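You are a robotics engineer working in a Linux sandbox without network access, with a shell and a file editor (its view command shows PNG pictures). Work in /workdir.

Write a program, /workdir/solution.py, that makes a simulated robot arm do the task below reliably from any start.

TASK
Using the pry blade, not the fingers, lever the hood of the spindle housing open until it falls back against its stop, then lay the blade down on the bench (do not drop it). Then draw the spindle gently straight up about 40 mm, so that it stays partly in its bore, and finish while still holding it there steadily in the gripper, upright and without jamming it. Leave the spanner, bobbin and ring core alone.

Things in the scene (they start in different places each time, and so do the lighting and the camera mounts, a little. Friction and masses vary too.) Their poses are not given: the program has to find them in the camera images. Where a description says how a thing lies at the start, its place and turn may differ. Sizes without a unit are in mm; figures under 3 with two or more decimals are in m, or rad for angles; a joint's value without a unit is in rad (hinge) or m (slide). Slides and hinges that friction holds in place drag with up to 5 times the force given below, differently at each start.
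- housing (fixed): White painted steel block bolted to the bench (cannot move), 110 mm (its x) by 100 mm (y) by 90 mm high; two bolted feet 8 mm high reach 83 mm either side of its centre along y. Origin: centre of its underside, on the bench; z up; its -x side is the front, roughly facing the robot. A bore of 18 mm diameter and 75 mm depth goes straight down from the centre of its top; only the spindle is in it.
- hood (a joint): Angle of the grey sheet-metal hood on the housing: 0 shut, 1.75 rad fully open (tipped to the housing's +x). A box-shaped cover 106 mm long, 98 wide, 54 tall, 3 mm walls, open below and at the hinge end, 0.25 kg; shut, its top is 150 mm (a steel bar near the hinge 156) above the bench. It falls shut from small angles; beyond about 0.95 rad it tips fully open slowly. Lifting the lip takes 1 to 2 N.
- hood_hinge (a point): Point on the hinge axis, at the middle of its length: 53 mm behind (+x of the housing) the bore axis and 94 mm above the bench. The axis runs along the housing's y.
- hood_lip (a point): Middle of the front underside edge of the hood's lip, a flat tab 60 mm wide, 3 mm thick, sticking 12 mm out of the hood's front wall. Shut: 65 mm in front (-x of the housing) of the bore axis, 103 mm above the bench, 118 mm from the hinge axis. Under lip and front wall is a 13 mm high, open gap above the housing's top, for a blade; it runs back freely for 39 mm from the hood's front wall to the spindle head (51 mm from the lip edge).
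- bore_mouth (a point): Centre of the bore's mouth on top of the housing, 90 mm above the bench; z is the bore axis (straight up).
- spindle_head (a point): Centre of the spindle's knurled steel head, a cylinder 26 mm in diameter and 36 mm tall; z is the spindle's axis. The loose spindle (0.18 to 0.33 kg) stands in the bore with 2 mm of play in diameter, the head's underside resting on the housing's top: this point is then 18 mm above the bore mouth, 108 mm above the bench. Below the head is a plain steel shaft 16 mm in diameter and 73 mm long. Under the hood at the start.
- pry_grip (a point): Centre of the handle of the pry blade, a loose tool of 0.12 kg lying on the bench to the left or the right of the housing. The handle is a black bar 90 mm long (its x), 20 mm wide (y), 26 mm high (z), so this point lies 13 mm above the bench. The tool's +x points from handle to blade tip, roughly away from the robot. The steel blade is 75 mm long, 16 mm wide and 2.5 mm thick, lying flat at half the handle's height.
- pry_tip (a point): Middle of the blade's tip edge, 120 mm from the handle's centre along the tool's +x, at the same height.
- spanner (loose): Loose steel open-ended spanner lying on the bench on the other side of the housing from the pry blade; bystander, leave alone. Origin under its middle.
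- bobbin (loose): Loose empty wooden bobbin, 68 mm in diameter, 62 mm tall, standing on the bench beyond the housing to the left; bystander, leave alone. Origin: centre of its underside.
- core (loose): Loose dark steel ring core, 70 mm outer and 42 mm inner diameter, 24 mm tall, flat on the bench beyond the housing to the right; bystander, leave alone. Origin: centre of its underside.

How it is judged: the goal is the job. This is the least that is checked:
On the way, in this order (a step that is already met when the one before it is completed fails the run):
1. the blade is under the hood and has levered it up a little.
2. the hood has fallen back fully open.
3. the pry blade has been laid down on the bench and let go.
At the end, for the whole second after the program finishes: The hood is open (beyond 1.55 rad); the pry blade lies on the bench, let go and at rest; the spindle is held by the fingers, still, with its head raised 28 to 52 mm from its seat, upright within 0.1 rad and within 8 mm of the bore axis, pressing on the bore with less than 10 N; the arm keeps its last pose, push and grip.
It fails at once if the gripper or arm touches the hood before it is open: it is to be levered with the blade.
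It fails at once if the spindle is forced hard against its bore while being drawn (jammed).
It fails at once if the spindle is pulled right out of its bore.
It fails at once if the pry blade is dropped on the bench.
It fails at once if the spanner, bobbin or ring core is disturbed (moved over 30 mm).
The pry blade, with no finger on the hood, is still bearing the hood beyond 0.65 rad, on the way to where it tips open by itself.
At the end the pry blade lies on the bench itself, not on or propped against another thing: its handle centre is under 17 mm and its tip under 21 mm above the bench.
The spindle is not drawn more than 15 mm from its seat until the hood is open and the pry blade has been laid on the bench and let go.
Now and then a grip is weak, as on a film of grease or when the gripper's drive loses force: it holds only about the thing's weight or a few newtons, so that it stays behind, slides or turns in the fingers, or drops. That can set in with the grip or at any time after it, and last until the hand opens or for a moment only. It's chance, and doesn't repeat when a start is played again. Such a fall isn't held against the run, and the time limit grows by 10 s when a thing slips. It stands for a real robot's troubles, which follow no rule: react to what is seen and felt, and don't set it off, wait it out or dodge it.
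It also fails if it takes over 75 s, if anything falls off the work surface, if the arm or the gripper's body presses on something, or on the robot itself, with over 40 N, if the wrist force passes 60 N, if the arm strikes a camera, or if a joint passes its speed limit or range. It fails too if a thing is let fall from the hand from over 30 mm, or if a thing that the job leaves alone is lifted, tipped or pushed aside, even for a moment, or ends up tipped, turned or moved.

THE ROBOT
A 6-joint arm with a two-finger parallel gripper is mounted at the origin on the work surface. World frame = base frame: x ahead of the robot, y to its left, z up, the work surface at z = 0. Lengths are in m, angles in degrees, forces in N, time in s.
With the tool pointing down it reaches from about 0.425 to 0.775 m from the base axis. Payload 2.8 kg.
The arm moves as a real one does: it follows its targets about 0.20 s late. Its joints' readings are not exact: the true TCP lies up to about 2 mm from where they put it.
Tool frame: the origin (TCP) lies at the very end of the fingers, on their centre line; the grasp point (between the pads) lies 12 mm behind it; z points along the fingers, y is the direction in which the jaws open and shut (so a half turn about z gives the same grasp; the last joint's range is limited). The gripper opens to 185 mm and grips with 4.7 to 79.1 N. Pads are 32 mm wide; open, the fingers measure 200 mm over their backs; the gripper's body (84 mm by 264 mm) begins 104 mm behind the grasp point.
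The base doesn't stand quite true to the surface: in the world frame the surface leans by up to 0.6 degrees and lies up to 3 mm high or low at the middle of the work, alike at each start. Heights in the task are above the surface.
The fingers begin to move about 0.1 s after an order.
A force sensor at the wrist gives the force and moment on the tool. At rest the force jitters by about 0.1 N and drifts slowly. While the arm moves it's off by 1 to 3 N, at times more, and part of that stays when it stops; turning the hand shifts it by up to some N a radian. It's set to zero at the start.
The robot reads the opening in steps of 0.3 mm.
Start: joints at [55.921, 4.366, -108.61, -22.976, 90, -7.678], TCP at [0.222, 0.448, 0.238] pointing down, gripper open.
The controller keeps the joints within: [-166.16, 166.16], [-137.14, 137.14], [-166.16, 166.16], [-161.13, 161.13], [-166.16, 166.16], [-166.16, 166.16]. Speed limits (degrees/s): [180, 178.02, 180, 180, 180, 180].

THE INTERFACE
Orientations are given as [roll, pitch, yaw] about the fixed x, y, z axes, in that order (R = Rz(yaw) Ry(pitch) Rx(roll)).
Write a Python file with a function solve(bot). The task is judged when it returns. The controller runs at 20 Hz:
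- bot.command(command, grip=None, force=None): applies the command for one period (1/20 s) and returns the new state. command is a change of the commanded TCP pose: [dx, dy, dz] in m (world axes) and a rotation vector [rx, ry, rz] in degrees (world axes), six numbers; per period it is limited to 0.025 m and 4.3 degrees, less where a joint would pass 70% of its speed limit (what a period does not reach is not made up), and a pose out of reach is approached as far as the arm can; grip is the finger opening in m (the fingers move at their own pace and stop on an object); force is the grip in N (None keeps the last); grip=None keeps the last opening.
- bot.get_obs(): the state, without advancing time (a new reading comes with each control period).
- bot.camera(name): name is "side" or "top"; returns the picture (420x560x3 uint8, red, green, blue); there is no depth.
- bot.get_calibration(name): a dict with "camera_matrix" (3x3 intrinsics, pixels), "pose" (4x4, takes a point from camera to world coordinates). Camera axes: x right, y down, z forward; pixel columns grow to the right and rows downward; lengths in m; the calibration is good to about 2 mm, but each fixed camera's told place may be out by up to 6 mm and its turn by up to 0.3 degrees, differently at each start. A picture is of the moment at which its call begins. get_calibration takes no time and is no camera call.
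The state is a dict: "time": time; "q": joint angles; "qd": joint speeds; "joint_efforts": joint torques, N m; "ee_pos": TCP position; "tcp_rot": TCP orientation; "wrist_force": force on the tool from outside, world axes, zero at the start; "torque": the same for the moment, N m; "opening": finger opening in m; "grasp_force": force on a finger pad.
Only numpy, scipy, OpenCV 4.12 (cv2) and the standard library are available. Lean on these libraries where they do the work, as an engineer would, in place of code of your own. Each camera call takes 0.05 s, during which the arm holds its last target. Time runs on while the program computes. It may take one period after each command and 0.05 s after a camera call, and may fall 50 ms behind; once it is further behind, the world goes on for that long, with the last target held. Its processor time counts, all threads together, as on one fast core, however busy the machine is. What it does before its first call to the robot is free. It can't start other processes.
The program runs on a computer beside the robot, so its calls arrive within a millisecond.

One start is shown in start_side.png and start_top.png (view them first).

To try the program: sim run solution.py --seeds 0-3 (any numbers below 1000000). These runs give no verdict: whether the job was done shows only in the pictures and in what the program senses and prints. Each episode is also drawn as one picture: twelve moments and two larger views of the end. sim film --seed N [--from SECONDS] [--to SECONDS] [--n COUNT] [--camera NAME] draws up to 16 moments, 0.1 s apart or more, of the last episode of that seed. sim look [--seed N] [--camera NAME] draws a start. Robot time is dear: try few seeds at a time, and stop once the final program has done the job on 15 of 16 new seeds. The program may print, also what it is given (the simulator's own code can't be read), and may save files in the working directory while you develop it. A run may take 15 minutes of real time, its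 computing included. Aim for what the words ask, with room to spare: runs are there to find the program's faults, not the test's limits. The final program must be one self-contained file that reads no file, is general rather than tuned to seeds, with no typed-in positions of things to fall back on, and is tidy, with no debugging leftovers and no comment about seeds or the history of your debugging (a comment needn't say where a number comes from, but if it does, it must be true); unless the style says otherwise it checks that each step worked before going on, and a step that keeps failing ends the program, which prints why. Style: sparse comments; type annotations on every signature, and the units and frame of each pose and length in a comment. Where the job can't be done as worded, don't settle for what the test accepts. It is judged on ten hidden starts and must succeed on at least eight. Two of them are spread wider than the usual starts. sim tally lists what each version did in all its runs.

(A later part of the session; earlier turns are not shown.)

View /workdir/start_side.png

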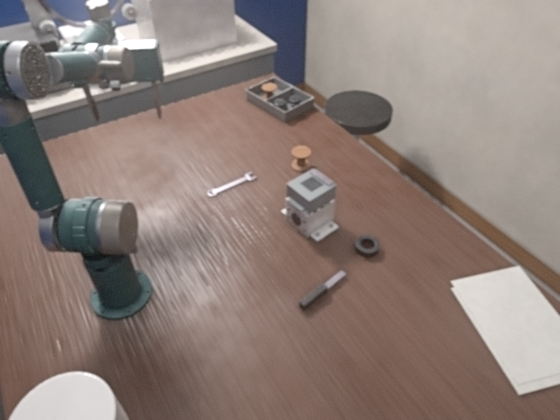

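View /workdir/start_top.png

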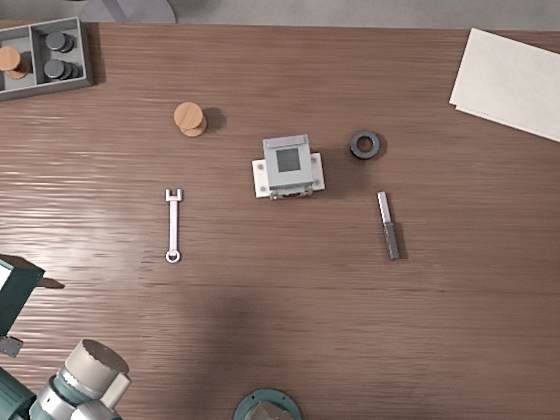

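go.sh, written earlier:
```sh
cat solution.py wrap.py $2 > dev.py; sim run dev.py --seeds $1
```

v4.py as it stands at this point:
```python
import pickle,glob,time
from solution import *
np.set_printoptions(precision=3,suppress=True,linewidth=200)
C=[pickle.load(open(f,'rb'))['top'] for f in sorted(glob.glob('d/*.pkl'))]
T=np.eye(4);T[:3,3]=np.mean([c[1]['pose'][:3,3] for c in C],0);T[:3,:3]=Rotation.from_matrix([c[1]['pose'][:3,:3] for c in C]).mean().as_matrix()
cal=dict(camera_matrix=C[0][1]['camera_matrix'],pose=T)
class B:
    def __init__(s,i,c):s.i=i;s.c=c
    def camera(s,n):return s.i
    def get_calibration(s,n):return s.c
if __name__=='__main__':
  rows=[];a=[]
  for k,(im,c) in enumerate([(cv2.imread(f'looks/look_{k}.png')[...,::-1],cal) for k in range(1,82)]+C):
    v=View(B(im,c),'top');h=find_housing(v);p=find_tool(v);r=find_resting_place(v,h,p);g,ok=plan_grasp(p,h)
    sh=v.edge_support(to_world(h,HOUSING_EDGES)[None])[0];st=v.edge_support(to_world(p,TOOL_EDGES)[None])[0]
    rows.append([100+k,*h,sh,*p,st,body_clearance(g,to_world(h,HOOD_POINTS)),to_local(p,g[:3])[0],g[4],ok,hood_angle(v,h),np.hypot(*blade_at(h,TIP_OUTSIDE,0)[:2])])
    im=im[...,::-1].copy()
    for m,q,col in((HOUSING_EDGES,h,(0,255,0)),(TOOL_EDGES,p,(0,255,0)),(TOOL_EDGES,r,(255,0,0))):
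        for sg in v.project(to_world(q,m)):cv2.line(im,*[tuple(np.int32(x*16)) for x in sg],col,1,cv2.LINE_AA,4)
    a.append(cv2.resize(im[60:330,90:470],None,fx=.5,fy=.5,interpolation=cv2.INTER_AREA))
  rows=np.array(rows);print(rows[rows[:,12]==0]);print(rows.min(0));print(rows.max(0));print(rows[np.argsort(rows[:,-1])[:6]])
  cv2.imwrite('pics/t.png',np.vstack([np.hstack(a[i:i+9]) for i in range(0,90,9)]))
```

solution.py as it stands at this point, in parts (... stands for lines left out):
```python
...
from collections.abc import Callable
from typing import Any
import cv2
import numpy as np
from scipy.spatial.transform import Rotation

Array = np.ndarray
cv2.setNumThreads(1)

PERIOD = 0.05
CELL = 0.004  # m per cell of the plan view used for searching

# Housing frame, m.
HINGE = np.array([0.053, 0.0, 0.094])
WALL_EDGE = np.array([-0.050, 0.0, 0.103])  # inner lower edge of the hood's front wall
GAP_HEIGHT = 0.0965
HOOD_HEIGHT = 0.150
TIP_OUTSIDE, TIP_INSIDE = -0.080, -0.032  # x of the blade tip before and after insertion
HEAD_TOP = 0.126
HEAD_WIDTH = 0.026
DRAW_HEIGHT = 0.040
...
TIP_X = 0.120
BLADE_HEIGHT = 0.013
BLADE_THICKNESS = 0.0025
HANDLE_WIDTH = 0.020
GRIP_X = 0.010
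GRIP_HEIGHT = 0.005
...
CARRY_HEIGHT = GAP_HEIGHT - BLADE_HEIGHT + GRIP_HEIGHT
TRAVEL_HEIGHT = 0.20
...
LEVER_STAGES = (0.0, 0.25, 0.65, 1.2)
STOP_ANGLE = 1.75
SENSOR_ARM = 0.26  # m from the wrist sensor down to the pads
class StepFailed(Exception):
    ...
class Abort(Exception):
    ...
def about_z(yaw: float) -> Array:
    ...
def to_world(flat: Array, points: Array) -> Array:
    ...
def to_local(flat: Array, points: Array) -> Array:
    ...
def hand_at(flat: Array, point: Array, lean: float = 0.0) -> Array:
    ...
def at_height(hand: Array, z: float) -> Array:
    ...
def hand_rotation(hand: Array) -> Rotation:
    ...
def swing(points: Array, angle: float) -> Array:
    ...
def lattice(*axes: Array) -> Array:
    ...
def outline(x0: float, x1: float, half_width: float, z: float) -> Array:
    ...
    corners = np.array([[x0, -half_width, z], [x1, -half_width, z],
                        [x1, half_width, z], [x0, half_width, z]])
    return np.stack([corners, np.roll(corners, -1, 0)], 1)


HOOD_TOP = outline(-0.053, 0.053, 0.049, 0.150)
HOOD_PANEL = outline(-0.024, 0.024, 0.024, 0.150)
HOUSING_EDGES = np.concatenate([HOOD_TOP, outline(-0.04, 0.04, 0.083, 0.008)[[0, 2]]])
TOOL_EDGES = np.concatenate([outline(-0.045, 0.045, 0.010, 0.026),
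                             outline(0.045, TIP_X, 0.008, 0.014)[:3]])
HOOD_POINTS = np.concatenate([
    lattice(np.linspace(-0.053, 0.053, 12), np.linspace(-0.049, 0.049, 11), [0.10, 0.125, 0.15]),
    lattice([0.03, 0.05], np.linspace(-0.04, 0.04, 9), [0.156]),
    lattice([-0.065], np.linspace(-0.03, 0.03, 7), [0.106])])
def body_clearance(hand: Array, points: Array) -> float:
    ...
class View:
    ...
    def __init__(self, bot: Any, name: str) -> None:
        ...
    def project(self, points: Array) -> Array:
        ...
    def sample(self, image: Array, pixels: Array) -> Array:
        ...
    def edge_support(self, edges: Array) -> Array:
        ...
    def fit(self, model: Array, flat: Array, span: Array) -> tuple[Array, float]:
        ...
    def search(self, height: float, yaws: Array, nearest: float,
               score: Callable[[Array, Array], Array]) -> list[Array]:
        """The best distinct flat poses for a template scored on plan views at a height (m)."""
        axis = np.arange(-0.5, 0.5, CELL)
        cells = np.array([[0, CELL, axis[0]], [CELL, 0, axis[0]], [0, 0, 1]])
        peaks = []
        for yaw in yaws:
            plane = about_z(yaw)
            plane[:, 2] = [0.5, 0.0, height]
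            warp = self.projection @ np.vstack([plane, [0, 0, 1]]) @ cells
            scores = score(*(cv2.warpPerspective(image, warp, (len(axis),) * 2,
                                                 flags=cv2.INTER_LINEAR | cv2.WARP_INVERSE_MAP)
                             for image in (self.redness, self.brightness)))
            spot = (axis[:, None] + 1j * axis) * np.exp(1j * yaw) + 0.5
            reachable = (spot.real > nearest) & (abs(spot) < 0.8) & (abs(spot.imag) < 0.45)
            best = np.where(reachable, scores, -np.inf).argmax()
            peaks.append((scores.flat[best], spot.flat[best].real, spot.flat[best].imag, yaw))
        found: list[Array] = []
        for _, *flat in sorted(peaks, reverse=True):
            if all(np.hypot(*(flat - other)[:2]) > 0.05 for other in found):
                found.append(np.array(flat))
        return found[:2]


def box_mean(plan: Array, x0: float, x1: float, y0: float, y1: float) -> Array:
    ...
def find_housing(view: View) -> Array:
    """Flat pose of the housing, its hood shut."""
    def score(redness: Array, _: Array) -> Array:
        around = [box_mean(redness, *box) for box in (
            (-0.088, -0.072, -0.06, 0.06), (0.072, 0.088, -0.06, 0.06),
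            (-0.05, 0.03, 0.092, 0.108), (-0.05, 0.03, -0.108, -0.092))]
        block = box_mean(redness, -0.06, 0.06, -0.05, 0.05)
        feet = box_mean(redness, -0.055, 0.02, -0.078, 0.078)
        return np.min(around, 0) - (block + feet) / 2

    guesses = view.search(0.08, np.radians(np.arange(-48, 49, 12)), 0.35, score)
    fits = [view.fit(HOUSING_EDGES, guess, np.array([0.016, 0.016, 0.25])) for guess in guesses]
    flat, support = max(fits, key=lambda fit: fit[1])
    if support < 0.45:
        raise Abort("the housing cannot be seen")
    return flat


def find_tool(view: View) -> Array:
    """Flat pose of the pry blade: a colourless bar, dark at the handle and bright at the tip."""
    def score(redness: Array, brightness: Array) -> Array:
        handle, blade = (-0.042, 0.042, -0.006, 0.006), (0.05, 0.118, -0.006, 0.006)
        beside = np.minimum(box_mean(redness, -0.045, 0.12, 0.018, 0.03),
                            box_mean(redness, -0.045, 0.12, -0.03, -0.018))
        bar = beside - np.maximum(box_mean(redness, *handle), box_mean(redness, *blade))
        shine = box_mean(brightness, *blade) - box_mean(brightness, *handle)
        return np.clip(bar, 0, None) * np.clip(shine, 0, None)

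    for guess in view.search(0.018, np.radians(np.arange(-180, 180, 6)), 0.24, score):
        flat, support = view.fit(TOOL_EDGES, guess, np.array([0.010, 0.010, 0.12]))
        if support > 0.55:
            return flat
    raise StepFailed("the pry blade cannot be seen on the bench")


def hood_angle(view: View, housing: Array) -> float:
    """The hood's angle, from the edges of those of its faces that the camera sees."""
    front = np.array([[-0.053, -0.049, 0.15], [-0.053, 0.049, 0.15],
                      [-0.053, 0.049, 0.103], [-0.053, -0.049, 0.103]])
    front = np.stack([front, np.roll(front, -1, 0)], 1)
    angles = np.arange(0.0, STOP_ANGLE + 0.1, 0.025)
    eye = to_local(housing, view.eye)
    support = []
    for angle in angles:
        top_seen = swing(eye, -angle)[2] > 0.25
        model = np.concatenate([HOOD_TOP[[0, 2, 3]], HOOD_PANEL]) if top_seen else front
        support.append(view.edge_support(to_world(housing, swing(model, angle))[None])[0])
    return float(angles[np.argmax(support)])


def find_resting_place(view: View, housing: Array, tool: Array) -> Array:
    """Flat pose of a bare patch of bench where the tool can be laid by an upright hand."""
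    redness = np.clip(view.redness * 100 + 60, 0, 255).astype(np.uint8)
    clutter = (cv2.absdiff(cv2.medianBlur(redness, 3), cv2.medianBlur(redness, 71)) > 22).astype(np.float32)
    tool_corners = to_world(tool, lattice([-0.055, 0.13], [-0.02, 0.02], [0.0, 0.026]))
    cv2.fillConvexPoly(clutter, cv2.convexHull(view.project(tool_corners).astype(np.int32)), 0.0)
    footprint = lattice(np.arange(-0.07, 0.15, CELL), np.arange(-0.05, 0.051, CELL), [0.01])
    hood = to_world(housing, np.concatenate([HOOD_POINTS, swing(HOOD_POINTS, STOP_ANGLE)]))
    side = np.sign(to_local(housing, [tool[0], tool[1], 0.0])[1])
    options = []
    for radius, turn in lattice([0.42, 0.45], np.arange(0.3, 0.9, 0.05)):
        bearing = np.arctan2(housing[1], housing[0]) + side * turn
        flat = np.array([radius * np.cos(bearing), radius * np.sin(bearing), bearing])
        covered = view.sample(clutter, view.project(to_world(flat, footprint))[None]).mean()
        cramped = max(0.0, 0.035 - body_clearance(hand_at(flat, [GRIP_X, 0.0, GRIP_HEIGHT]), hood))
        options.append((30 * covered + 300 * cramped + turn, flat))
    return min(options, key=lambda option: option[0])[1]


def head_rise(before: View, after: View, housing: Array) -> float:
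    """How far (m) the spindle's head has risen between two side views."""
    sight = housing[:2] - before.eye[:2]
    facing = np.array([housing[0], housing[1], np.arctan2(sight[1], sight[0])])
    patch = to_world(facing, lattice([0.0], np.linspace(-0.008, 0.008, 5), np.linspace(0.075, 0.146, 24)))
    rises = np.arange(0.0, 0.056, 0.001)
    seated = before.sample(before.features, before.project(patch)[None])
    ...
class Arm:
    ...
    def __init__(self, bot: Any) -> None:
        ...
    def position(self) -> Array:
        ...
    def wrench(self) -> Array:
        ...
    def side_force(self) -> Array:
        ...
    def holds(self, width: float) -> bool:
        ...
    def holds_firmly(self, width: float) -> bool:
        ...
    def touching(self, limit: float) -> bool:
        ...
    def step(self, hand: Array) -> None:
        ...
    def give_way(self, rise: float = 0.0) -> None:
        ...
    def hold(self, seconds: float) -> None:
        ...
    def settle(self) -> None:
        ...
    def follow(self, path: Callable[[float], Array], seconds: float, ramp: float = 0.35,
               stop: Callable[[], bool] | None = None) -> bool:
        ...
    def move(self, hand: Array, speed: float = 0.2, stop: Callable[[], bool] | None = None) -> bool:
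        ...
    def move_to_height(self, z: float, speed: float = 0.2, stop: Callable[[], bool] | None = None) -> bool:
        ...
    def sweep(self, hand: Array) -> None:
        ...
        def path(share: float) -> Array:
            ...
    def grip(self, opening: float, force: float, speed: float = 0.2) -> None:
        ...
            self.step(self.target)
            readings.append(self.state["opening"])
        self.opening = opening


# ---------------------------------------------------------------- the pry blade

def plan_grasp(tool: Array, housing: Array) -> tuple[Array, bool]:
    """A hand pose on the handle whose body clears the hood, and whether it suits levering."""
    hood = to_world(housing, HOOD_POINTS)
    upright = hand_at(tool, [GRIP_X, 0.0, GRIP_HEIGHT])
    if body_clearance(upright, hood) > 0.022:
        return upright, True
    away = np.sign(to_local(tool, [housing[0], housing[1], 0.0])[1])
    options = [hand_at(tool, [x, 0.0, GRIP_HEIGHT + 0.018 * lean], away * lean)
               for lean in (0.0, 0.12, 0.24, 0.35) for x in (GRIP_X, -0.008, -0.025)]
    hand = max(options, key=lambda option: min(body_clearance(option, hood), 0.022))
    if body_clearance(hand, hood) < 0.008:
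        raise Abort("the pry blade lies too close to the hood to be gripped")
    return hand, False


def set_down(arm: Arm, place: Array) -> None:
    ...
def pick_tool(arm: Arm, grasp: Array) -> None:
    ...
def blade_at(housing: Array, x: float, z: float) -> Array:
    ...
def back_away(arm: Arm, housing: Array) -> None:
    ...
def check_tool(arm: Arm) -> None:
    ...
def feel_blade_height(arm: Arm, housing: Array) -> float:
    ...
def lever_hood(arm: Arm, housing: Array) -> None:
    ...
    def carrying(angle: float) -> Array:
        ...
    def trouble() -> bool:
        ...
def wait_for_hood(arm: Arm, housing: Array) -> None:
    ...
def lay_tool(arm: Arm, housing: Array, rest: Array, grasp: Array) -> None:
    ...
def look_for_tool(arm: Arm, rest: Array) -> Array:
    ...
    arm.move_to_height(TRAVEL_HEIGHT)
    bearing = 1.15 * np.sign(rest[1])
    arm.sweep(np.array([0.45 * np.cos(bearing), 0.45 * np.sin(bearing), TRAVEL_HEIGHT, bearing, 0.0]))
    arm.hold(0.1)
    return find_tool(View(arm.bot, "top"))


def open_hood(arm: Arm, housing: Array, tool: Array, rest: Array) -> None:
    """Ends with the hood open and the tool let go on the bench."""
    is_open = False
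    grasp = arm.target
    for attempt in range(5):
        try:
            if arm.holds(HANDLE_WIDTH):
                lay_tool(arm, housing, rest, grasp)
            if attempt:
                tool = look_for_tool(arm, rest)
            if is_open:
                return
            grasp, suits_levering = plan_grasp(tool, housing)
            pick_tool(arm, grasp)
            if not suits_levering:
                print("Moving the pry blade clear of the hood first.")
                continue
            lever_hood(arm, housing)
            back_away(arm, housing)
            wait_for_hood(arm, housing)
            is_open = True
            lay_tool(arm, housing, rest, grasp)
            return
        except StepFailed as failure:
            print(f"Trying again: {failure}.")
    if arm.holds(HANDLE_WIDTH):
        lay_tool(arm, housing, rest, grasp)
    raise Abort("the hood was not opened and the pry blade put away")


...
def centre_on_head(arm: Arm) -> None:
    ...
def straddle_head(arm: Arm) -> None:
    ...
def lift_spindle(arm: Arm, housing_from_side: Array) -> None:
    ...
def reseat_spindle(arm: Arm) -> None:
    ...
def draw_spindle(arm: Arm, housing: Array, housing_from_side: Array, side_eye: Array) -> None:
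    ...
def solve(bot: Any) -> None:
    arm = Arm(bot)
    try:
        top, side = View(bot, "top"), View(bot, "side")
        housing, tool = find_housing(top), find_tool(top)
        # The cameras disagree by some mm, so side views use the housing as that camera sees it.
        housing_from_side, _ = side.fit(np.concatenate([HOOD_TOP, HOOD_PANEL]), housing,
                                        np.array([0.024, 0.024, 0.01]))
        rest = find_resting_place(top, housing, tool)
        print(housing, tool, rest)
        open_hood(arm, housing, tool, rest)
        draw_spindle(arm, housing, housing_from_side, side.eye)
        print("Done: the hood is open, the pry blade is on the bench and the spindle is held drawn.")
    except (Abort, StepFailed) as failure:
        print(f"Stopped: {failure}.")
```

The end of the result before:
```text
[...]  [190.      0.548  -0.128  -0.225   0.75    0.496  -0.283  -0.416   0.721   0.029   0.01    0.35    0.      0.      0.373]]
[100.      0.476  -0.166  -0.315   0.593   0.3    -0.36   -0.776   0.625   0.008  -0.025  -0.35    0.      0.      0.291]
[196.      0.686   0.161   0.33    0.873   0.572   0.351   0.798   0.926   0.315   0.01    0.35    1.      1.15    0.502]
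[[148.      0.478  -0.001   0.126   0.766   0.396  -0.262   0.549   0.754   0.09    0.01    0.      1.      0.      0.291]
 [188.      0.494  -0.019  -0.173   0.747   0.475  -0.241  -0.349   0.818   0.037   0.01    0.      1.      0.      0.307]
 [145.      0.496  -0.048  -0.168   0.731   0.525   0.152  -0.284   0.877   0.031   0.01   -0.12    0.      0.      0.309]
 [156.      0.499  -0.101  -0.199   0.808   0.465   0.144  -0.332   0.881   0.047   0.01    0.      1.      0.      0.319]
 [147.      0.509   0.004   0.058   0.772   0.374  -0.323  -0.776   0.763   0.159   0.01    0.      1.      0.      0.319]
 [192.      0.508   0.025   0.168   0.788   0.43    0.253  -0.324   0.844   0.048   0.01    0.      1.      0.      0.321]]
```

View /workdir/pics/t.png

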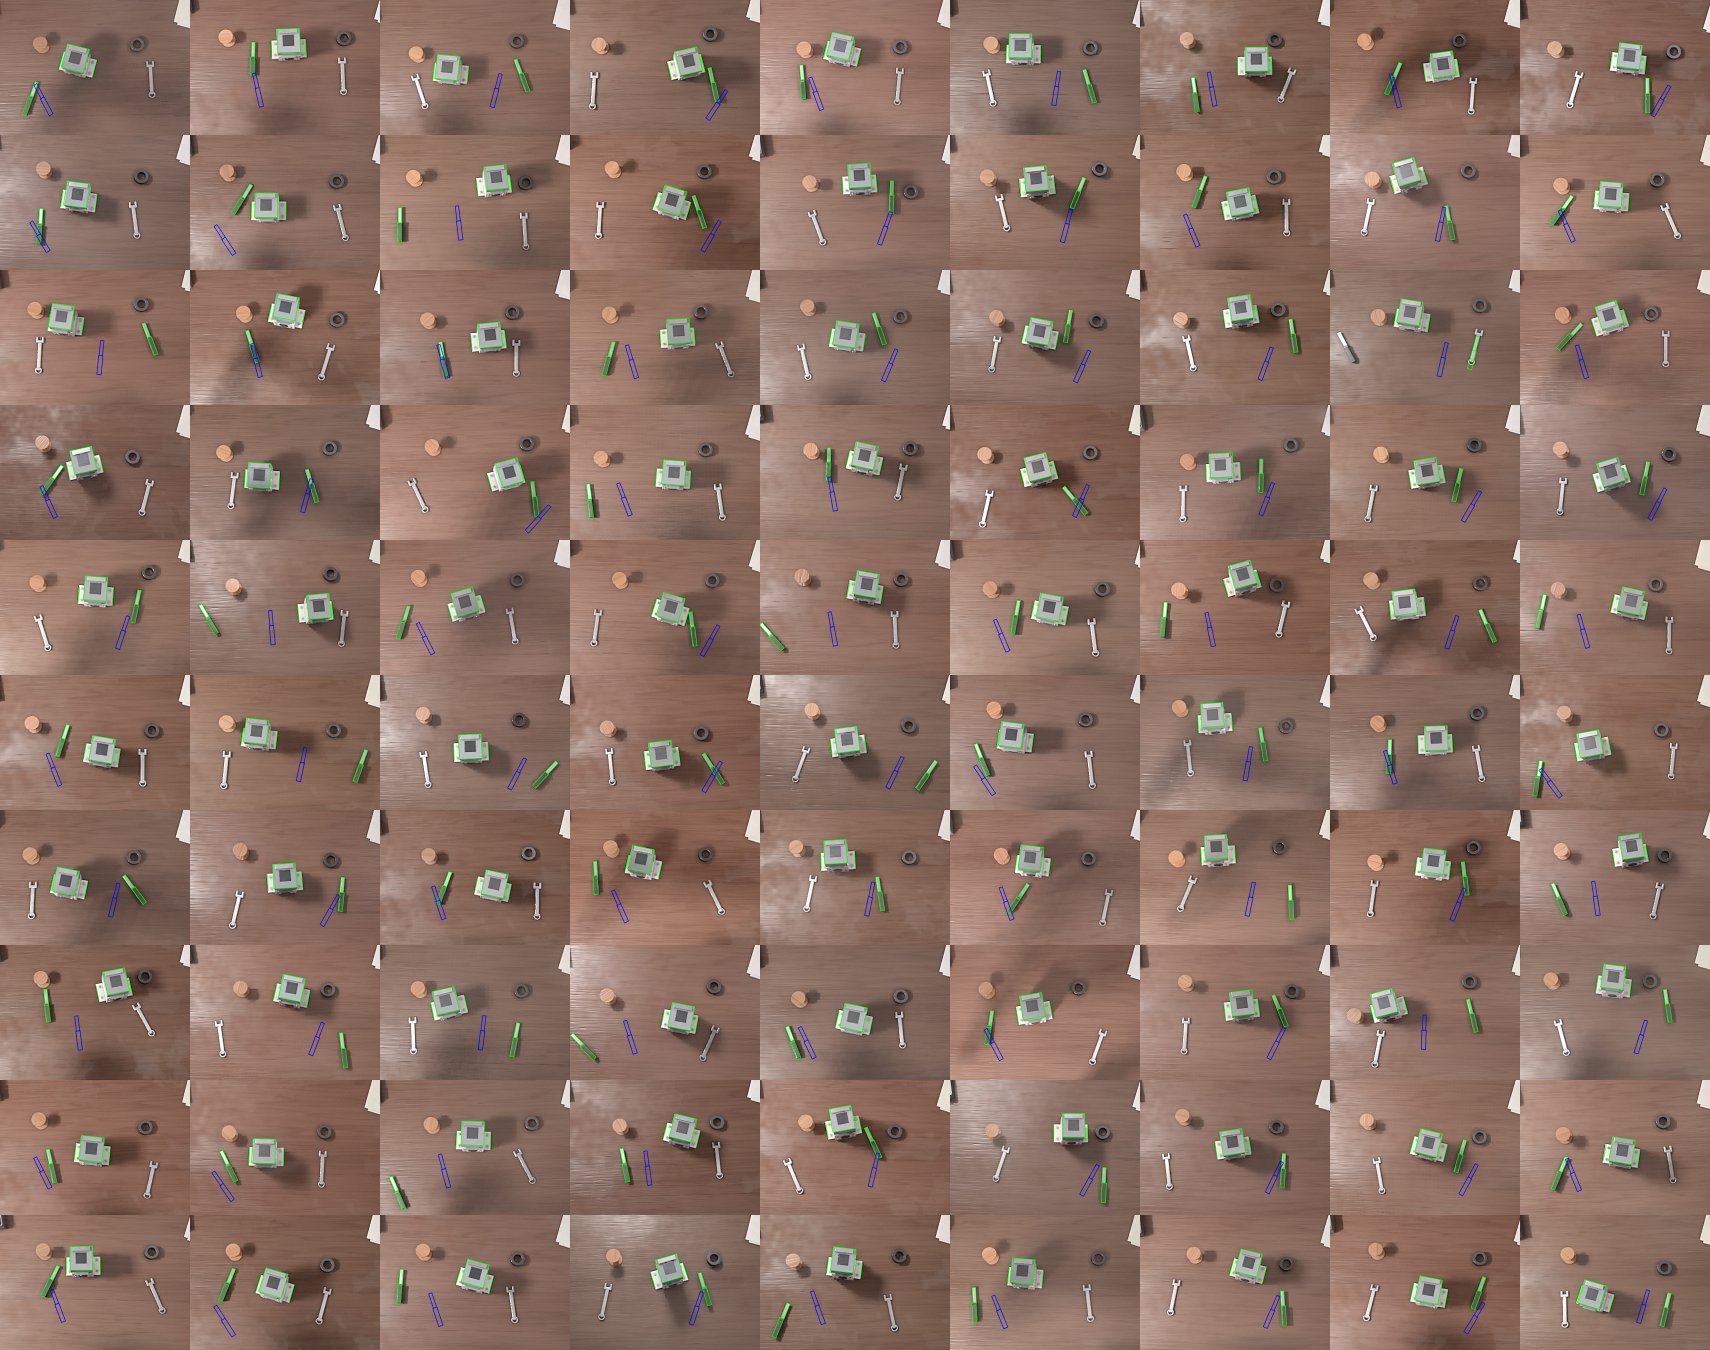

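```bash
cd /workdir; cat > v6.py <<'E'
from v4 import *
import solution as S
for k,(im,c) in enumerate([(cv2.imread(f'looks/look_{k}.png')[...,::-1],cal) for k in range(1,82)]+C):
    v=View(B(im,c),'top');h=find_housing(v);a=hood_angle(v,h);p=find_tool(v)
    m=lambda I,x,y:v.sample(I,v.project(to_world(p,lattice(np.linspace(*x,10),y,[.018])))[None]).mean()
    sh=m(v.brightness,(.055,.11),[-.003,.003])-m(v.brightness,(-.035,.035),[-.003,.003])
    if a>.1 or sh<.5:print(k+100,a,sh,p)
    if a>.1 or k==25: cv2.imwrite(f'pics/b{k}.png',im[...,::-1])
E
python3 v6.py; python3 -c "
import cv2,glob,numpy as np
cv2.imwrite('pics/z.png',np.hstack([cv2.imread(f) for f in sorted(glob.glob('pics/b*.png'))[:3]]))"; ls pics
```

View /workdir/pics/z.png

```text
100 0.0 0.44846916 [ 0.365  0.299 -0.304]
103 0.0 0.3735118 [ 0.434 -0.252  0.192]
110 0.0 0.4449787 [ 0.534  0.209 -0.511]
112 0.0 0.43447733 [ 0.472 -0.189  0.307]
113 0.0 0.3810997 [ 0.542 -0.189 -0.052]
119 1.1500000000000001 0.76472473 [0.472 0.13  0.334]
125 0.0 0.24472904 [ 0.444 -0.237 -0.279]
131 0.0 0.3924079 [0.555 0.113 0.005]
138 0.0 0.3581891 [ 0.44   0.334 -0.242]
144 0.0 0.4528041 [ 0.495  0.344 -0.147]
158 0.0 0.4859414 [ 0.437 -0.139  0.147]
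159 0.025 0.4494877 [ 0.418  0.131 -0.571]
168 0.025 0.4557562 [ 0.439  0.253 -0.105]
176 0.0 0.4767766 [ 0.542 -0.115  0.419]
181 0.0 0.49872208 [ 0.505  0.233 -0.412]
182 0.0 0.46039772 [ 0.515  0.26  -0.347]
b19.png
b25.png
film_17_0.png
film_18_0.png
s.png
t.png
z.png
```

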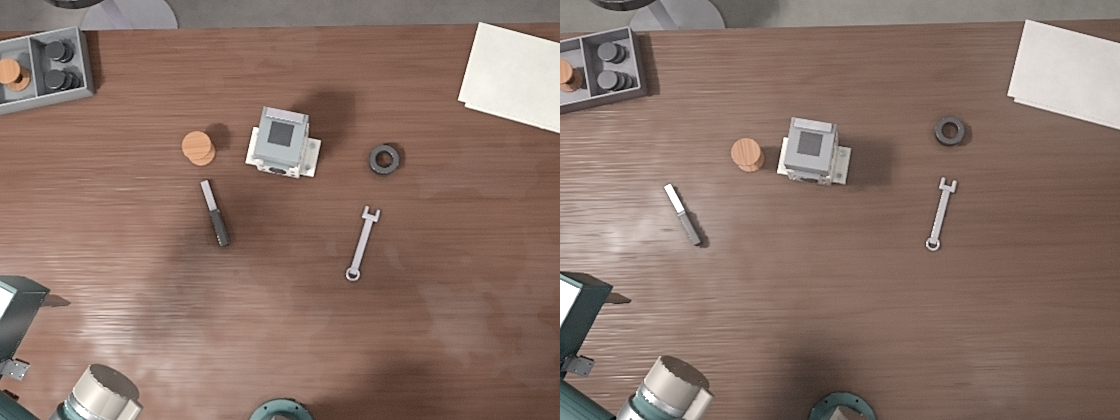

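```bash
cd /workdir; python3 - <<'E'
s=open('solution.py').read()
i=s.index("def find_tool(");j=s.index("def find_resting_place")
s=s[:i]+'''def find_tool(view: View) -> Array:
    """Flat pose of the pry blade: a colourless bar that steps from dark handle to bright blade."""
    def score(redness: Array, brightness: Array) -> Array:
        handle = [(x, x + 0.04, -0.006, 0.006) for x in (-0.04, 0.0)]
        blade = [(x, x + 0.032, -0.006, 0.006) for x in (0.052, 0.084)]
        beside = np.minimum(box_mean(redness, -0.045, 0.12, 0.018, 0.03),
                            box_mean(redness, -0.045, 0.12, -0.03, -0.018))
        bar = beside - np.max([box_mean(redness, *box) for box in handle + blade], 0)
        shine = (np.min([box_mean(brightness, *box) for box in blade], 0)
                 - np.max([box_mean(brightness, *box) for box in handle], 0))
        return np.clip(bar + 0.05, 0, None) * np.clip(shine, 0, 0.5)

    centre_line = np.array([lattice(np.linspace(x, x + 0.028, 8), [-0.002, 0.002], [z])
                            for x, z in ((0.008, 0.026), (0.054, 0.014))])
    matches = []
    for guess in view.search(0.018, np.radians(np.arange(-180, 180, 6)), 0.24, score, 4):
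        flat, support = view.fit(TOOL_EDGES, guess, np.array([0.010, 0.010, 0.12]))
        handle, blade = view.sample(view.brightness, view.project(to_world(flat, centre_line))).mean(1)
        matches.append((support * min(1.0, (blade - handle) / 0.25), flat))
    quality, flat = max(matches, key=lambda match: match[0])
    DBG.append(sorted([m[0] for m in matches])[::-1])
    if quality < 0.5:
        raise StepFailed("the pry blade cannot be seen on the bench")
    return flat


def find_bobbin(view: View) -> Array:
    """World points (m) on the bobbin, the one thing redder than the bench around it."""
    def score(redness: Array, brightness: Array) -> Array:
        glow = redness + 0.5 * brightness
        return box_mean(glow, -0.024, 0.024, -0.024, 0.024) - np.max(
            [box_mean(glow, x - 0.012, x + 0.012, y - 0.012, y + 0.012)
             for x, y in ((0.056, 0.0), (-0.064, 0.0), (0.0, 0.06), (0.0, -0.06))], 0)

    flat = view.search(0.062, np.zeros(1), 0.35, score, 1)[0]
    radius, turn, z = lattice([0.0, 0.017, 0.034], np.linspace(0, 2 * np.pi, 17), [0.03, 0.062]).T
    return to_world(flat, np.stack([radius * np.cos(turn), radius * np.sin(turn), z], 1))


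def hood_angle(view: View, housing: Array) -> float:
    """The hood's angle, from the edges of whichever of its top and front the camera sees."""
    angles = np.arange(0.0, STOP_ANGLE + 0.1, 0.025)
    eye = to_local(housing, view.eye)
    support = []
    for angle in angles:
        top_seen = swing(eye, -angle)[2] > 0.35
        model = np.concatenate([HOOD_TOP[[0, 2, 3]], HOOD_PANEL]) if top_seen else HOOD_FRONT
        support.append(view.edge_support(to_world(housing, swing(model, angle))[None])[0])
    DBG.append(np.array(support))
    return float(angles[np.argmax(support)])


'''+s[j:]
s=s.replace("score: Callable[[Array, Array], Array]) -> list[Array]:","score: Callable[[Array, Array], Array], count: int) -> list[Array]:").replace("found[:2]","found[:count]").replace("0.35, score)","0.35, score, 2)")
s=s.replace("HOUSING_EDGES =",'''HOOD_FRONT = np.array([[[-0.053, -0.049, 0.15], [-0.053, 0.0, 0.15]], [[-0.053, 0.0, 0.15], [-0.053, 0.049, 0.15]],
                       [[-0.053, -0.049, 0.15], [-0.053, -0.049, 0.1]], [[-0.053, 0.049, 0.15], [-0.053, 0.049, 0.1]],
                       [[-0.053, -0.046, 0.103], [-0.053, -0.03, 0.103]], [[-0.053, 0.046, 0.103], [-0.053, 0.03, 0.103]],
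                       [[-0.065, -0.03, 0.103], [-0.065, 0.03, 0.103]]])
HOUSING_EDGES =''')
s=s.replace("PERIOD = 0.05\n","DBG = []\nPERIOD = 0.05\n")
s=s.replace("def plan_grasp(tool: Array, housing: Array)","def plan_grasp(tool: Array, housing: Array, bobbin: Array)")
s=s.replace('''    hood = to_world(housing, HOOD_POINTS)
    upright''','''    obstacles = np.concatenate([to_world(housing, HOOD_POINTS), bobbin])
    upright''').replace("body_clearance(upright, hood)","body_clearance(upright, obstacles)").replace("body_clearance(option, hood)","body_clearance(option, obstacles)").replace("body_clearance(hand, hood)","body_clearance(hand, obstacles)")
s=s.replace("(0.0, 0.12, 0.24, 0.35)","(0.0, 0.12, 0.24, 0.35, 0.43, 0.5)").replace("GRIP_HEIGHT + 0.018 * lean","GRIP_HEIGHT + 0.024 * lean")
s=s.replace("def open_hood(arm: Arm, housing: Array, tool: Array, rest: Array)","def open_hood(arm: Arm, housing: Array, tool: Array, rest: Array, bobbin: Array)").replace("plan_grasp(tool, housing)","plan_grasp(tool, housing, bobbin)").replace("open_hood(arm, housing, tool, rest)","open_hood(arm, housing, tool, rest, find_bobbin(top))")
open('solution.py','w').write(s)
s=open('v4.py').read()
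s=s.replace("g,ok=plan_grasp(p,h)","q=DBG[-1];bb=find_bobbin(v);g,ok=plan_grasp(p,h,bb)").replace("np.hypot(*blade_at(h,TIP_OUTSIDE,0)[:2])","q[1],q[0]").replace("    a.append(","    for u in v.project(bb[-34:]):cv2.circle(im,tuple(np.int32(u)),2,(255,255,0))\n    a.append(").replace("to_world(h,HOOD_POINTS))","np.r_[bb,to_world(h,HOOD_POINTS)])")
open('v4.py','w').write(s)
E
python3 v4.py
```

View /workdir/pics/t.png

```text
[[101.      0.646  -0.032   0.032   0.651   0.557   0.141  -0.003   0.751   0.025   0.01   -0.24    0.      0.      0.271   0.751]
 [110.      0.514   0.063  -0.005   0.688   0.534   0.21   -0.511   0.77    0.024  -0.025  -0.35    0.      0.      0.      0.77 ]
 [112.      0.538  -0.048  -0.315   0.678   0.473  -0.189   0.307   0.836   0.025  -0.008   0.35    0.      0.      0.035   0.836]
 [113.      0.647  -0.036   0.078   0.705   0.542  -0.189  -0.052   0.718   0.023  -0.025   0.      0.      0.      0.387   0.718]
 [114.      0.632   0.024   0.089   0.651   0.564  -0.16   -0.381   0.766   0.028   0.01    0.24    0.      0.      0.078   0.766]
 [115.      0.53   -0.039   0.194   0.709   0.569   0.168  -0.314   0.797   0.023  -0.025  -0.      0.      0.      0.582   0.797]
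 [122.      0.541   0.023  -0.158   0.656   0.561  -0.142   0.312   0.743   0.027  -0.008   0.35    0.      0.      0.019   0.743]
 [123.      0.554   0.009  -0.203   0.761   0.572  -0.119  -0.177   0.816   0.022   0.01    0.43    0.      0.      0.351   0.816]
 [131.      0.601  -0.06   -0.225   0.743   0.555   0.113   0.005   0.818   0.034   0.01   -0.35    0.      0.      0.393   0.818]
 [133.      0.558   0.043   0.047   0.652   0.501  -0.139  -0.033   0.719   0.03    0.01    0.24    0.      0.025   0.003   0.719]
 [134.      0.533  -0.023   0.173   0.721   0.456  -0.162  -0.239   0.711   0.03    0.01    0.43    0.      0.      0.365   0.711]
 [135.      0.529   0.003   0.314   0.762   0.489  -0.151  -0.204   0.749   0.031   0.01    0.43    0.      0.      0.397   0.749]
 [136.      0.61   -0.018  -0.073   0.652   0.522  -0.204  -0.224   0.753   0.029   0.01    0.12    0.      0.      0.57    0.753]
 [139.      0.528  -0.041  -0.292   0.665   0.413  -0.151   0.115   0.772   0.025  -0.008   0.      0.      0.025  -0.002   0.772]
 [141.      0.528  -0.038  -0.189   0.633   0.468   0.131  -0.147   0.777   0.029   0.01   -0.35    0.      0.      0.361   0.777]
 [145.      0.496  -0.048  -0.168   0.731   0.525   0.151  -0.282   0.877   0.031   0.01   -0.12    0.      0.      0.401   0.877]
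 [150.      0.56    0.13   -0.116   0.689   0.433   0.271   0.419   0.857   0.024  -0.025  -0.24    0.      0.     -0.013   0.857]
 [161.      0.599  -0.053  -0.116   0.774   0.512  -0.21    0.097   0.823   0.023  -0.025   0.12    0.      0.      0.132   0.823]
 [169.      0.569  -0.047   0.125   0.724   0.527  -0.243   0.351   0.747   0.027  -0.025   0.      0.      0.      0.362   0.747]
 [172.      0.521  -0.002  -0.109   0.687   0.426   0.184   0.249   0.826   0.023   0.01   -0.12    0.      0.      0.405   0.826]
 [173.      0.51    0.075  -0.026   0.697   0.427   0.235   0.499   0.794   0.032   0.01   -0.35    0.      0.      0.347   0.794]
 [179.      0.547  -0.032  -0.246   0.757   0.476  -0.174  -0.289   0.768   0.027   0.01    0.35    0.      0.      0.075   0.768]
 [190.      0.548  -0.128  -0.225   0.75    0.496  -0.283  -0.419   0.72    0.03    0.01    0.35    0.      0.      0.417   0.72 ]]
[100.      0.476  -0.166  -0.315   0.593   0.3    -0.36   -0.773   0.677   0.022  -0.025  -0.35    0.      0.     -0.013   0.677]
[196.      0.686   0.161   0.33    0.873   0.572   0.351   0.798   0.927   0.306   0.01    0.43    1.      1.325   0.709   0.927]
[[151.      0.648   0.084   0.074   0.695   0.508  -0.154   0.142   0.677   0.075   0.01    0.      1.      0.      0.149   0.677]
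 [184.      0.591  -0.032   0.277   0.789   0.485  -0.209   0.237   0.683   0.033   0.01    0.      1.      0.      0.627   0.683]
 [194.      0.657  -0.006  -0.199   0.785   0.409  -0.152   0.219   0.698   0.151   0.01    0.      1.      0.      0.471   0.698]
 [134.      0.533  -0.023   0.173   0.721   0.456  -0.162  -0.239   0.711   0.03    0.01    0.43    0.      0.      0.365   0.711]
 [138.      0.551   0.027   0.303   0.675   0.44    0.334  -0.242   0.715   0.137   0.01    0.      1.      0.      0.344   0.715]
 [116.      0.663   0.066   0.289   0.647   0.419  -0.138   0.179   0.715   0.162   0.01    0.      1.      0.      0.54    0.715]]
```

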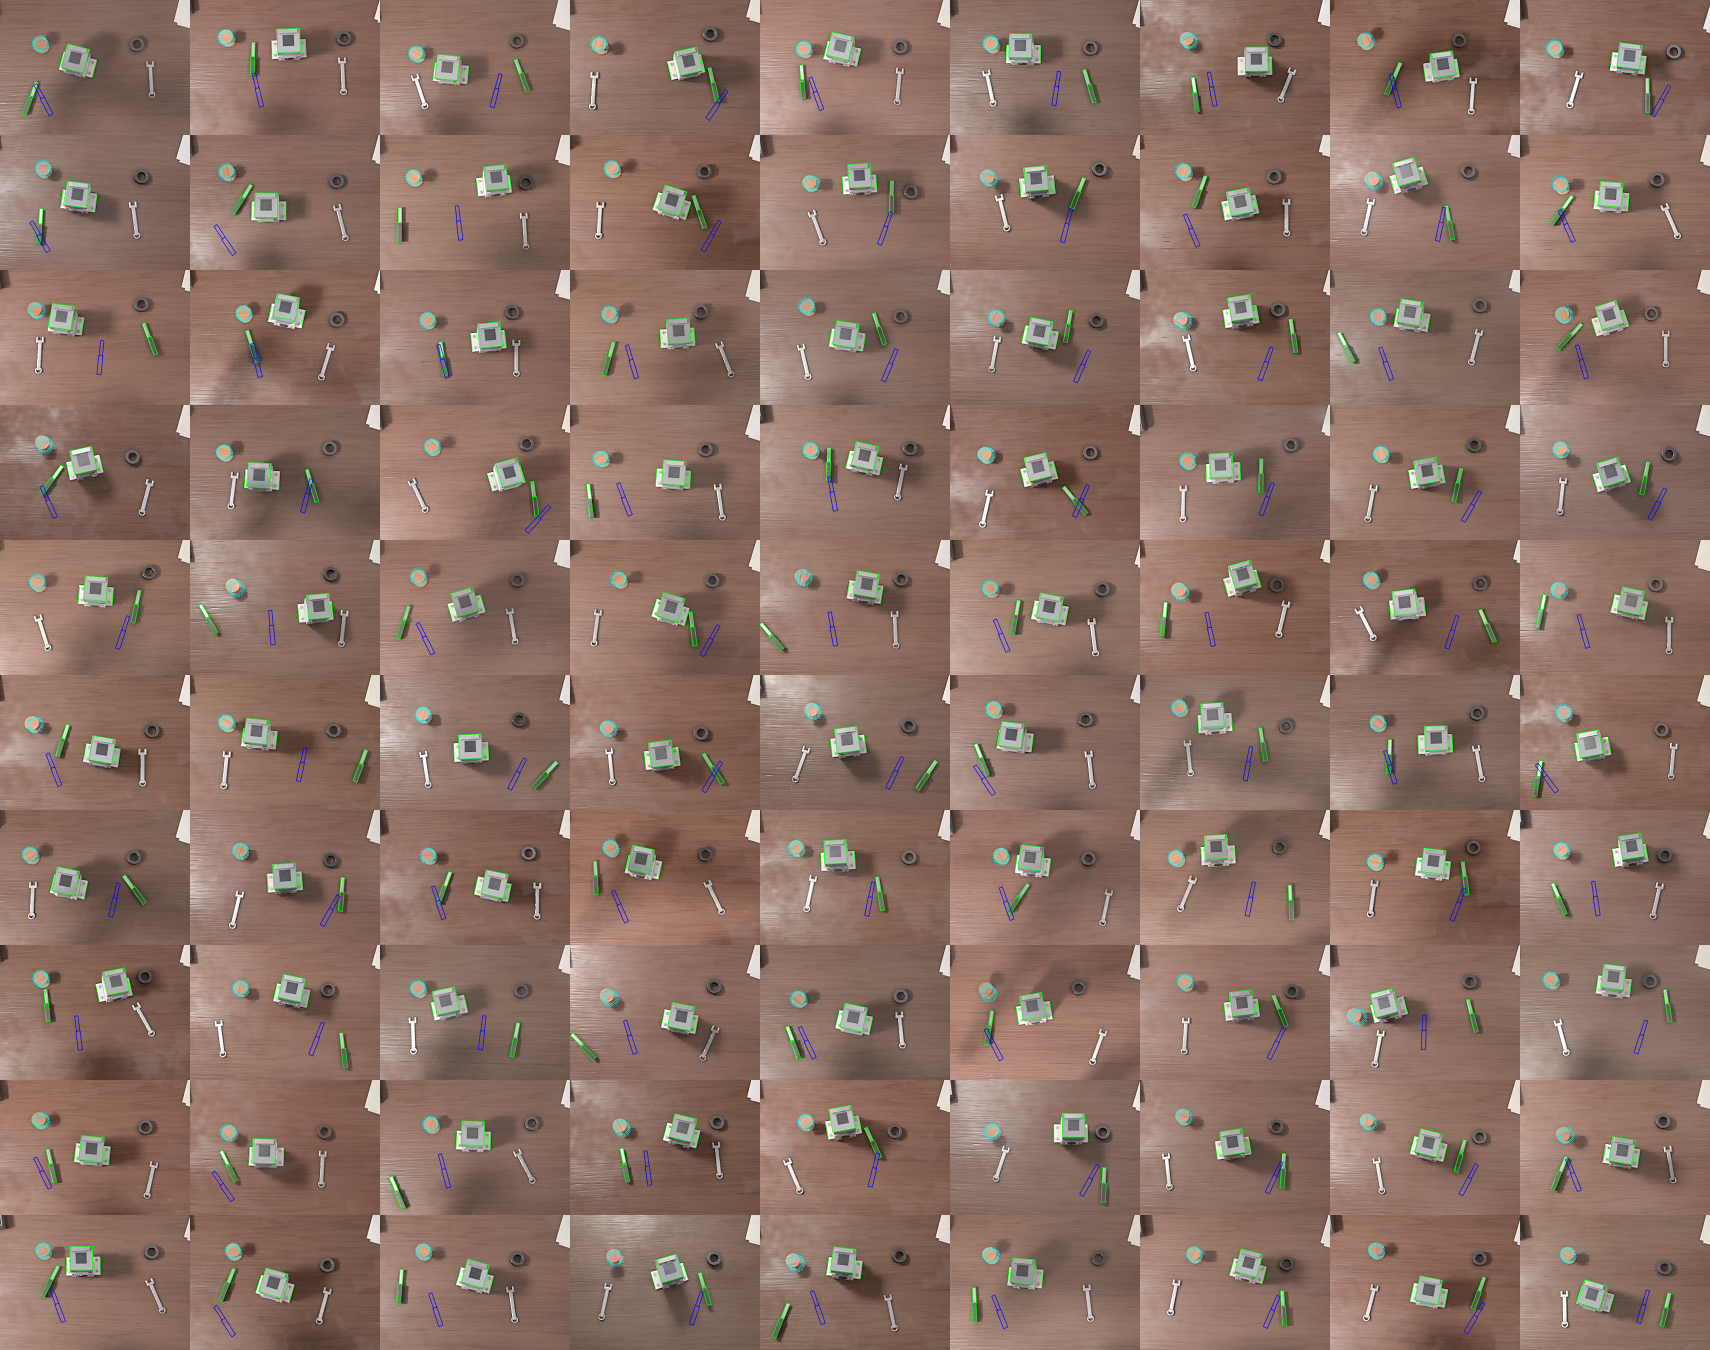

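```bash
cd /workdir; sh go.sh 122-125
```

```text
seed 122: ran (54.35 s, 0.5 s of it while the program computed)
  peaks (forces smoothed over 0.04 s; joint_speed as a share of its limit): {'wrist_N': 13.63, 'joint_speed': 0.45}
  printed:
    [0.4] [ 0.5244  0.0284 -0.1897] [ 0.5383 -0.1388  0.2792] [ 0.3875 -0.162  -0.3959]
    [7.1] Moving the pry blade clear of the hood first.
    [12.1] laid [ 0.3976 -0.1659  0.0156] [ 0.3967 -0.1658  0.0134 -0.3959  0.35  ]
    [25.5] offset -0.0010393604243782995
    [30.8] lever 0.25 0.25
    [32.0] lever 0.65 0.65
    [33.5] lever 1.2 1.475
    [34.2] wait 1.75
    [38.4] laid [ 0.3976 -0.1658  0.0082] [ 0.3967 -0.1658  0.005  -0.3959  0.    ]
    [45.0] centred [0.5256 0.0311 0.1047]
    [48.8] centred [0.5302 0.0299 0.1051]
    [53.0] end 0.043000000000000003 [ 0.3455  0.0869 -2.7568 -0.0115 -0.0142  0.0039] [ 0.5354  0.0219 -0.1791]
    [53.0] Done: the hood is open, the pry blade is on the bench and the spindle is held drawn.
    rec 3464
seed 123: ran (53.18 s, 0.58 s of it while the program computed)
  peaks (forces smoothed over 0.04 s; joint_speed as a share of its limit): {'wrist_N': 18.21, 'joint_speed': 0.44}
  printed:
    [0.4] [ 0.5557  0.0067 -0.2083] [ 0.5743 -0.1221 -0.1819] [ 0.3804 -0.1781 -0.438 ]
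    [7.2] Moving the pry blade clear of the hood first.
    [11.9] laid [ 0.3902 -0.1822  0.0179] [ 0.3894 -0.1824  0.0153 -0.438   0.43  ]
    [25.0] offset -0.0012482640745107854
    [30.3] lever 0.25 0.25
    [31.5] lever 0.65 0.65
    [33.1] lever 1.2 1.475
    [33.8] wait 1.75
    [38.1] laid [ 0.3903 -0.1824  0.0059] [ 0.3894 -0.1824  0.005  -0.438   0.    ]
    [44.5] centred [0.5542 0.0018 0.104 ]
    [47.6] centred [0.5529 0.0001 0.1044]
    [51.8] end 0.04 [-0.0117  0.022  -1.9838 -0.0057  0.0085 -0.0066] [ 0.5612 -0.0033 -0.2188]
    [51.8] Done: the hood is open, the pry blade is on the bench and the spindle is held drawn.
    rec 5883
seed 124: ran (43.98 s, 0.42 s of it while the program computed)
  peaks (forces smoothed over 0.04 s; joint_speed as a share of its limit): {'wrist_N': 17.46, 'joint_speed': 0.43}
  printed:
    [0.5] [ 0.6696 -0.0287  0.1469] [ 0.532  -0.2793  0.1072] [ 0.3956 -0.1412 -0.3428]
    [12.2] offset -0.0007586886124721082
    [17.4] lever 0.25 0.25
    [18.6] lever 0.65 0.65
    [20.2] lever 1.2 1.3250000000000002
    [20.9] wait 1.75
    [24.8] laid [ 0.4059 -0.1446  0.0088] [ 0.405  -0.1445  0.005  -0.3428  0.    ]
    [31.5] centred [ 0.6676 -0.0327  0.1036]
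    [35.4] centred [ 0.659  -0.0308  0.1047]
    [35.9] Trying again: the grip on the spindle gave way.
    [38.4] centred [ 0.6588 -0.0289  0.1044]
    [42.6] end 0.043000000000000003 [-0.056   0.0189 -2.3547  0.0083 -0.0087 -0.0064] [ 0.6536 -0.0307  0.1361]
    [42.6] Done: the hood is open, the pry blade is on the bench and the spindle is held drawn.
    rec 0981
seed 125: ran (39.64 s, 0.39 s of it while the program computed)
  peaks (forces smoothed over 0.04 s; joint_speed as a share of its limit): {'wrist_N': 14.99, 'joint_speed': 0.43}
  printed:
    [0.4] [ 0.621   0.0532 -0.1886] [0.4603 0.3506 0.4836] [0.3892 0.1579 0.3855]
    [5.1] The grip on the pry blade is weak: gripping again.
    [5.6] laid [0.4695 0.3556 0.0058] [0.4692 0.3552 0.005  0.4836 0.    ]
    [12.5] offset 0.0025426886291711748
    [17.8] lever 0.25 0.25
    [19.0] lever 0.65 0.625
    [20.6] lever 1.2 1.475
    [21.3] wait 1.75
    [25.3] laid [0.3995 0.1622 0.0082] [0.3984 0.1617 0.005  0.3855 0.    ]
    [30.6] centred [0.6213 0.0536 0.1048]
    [34.0] centred [0.6237 0.0518 0.1049]
    [38.2] end 0.049 [-0.1698 -0.2492 -1.7835 -0.0049  0.0165 -0.0067] [ 0.6245  0.0497 -0.1957]
    [38.2] Done: the hood is open, the pry blade is on the bench and the spindle is held drawn.
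    rec 0219
seed 122 drawn, picture: /workdir/pics/film_22_122.png
seed 123 drawn, picture: /workdir/pics/film_22_123.png
seed 124 drawn, picture: /workdir/pics/film_22_124.png
seed 125 drawn, picture: /workdir/pics/film_22_125.png
4 run
```

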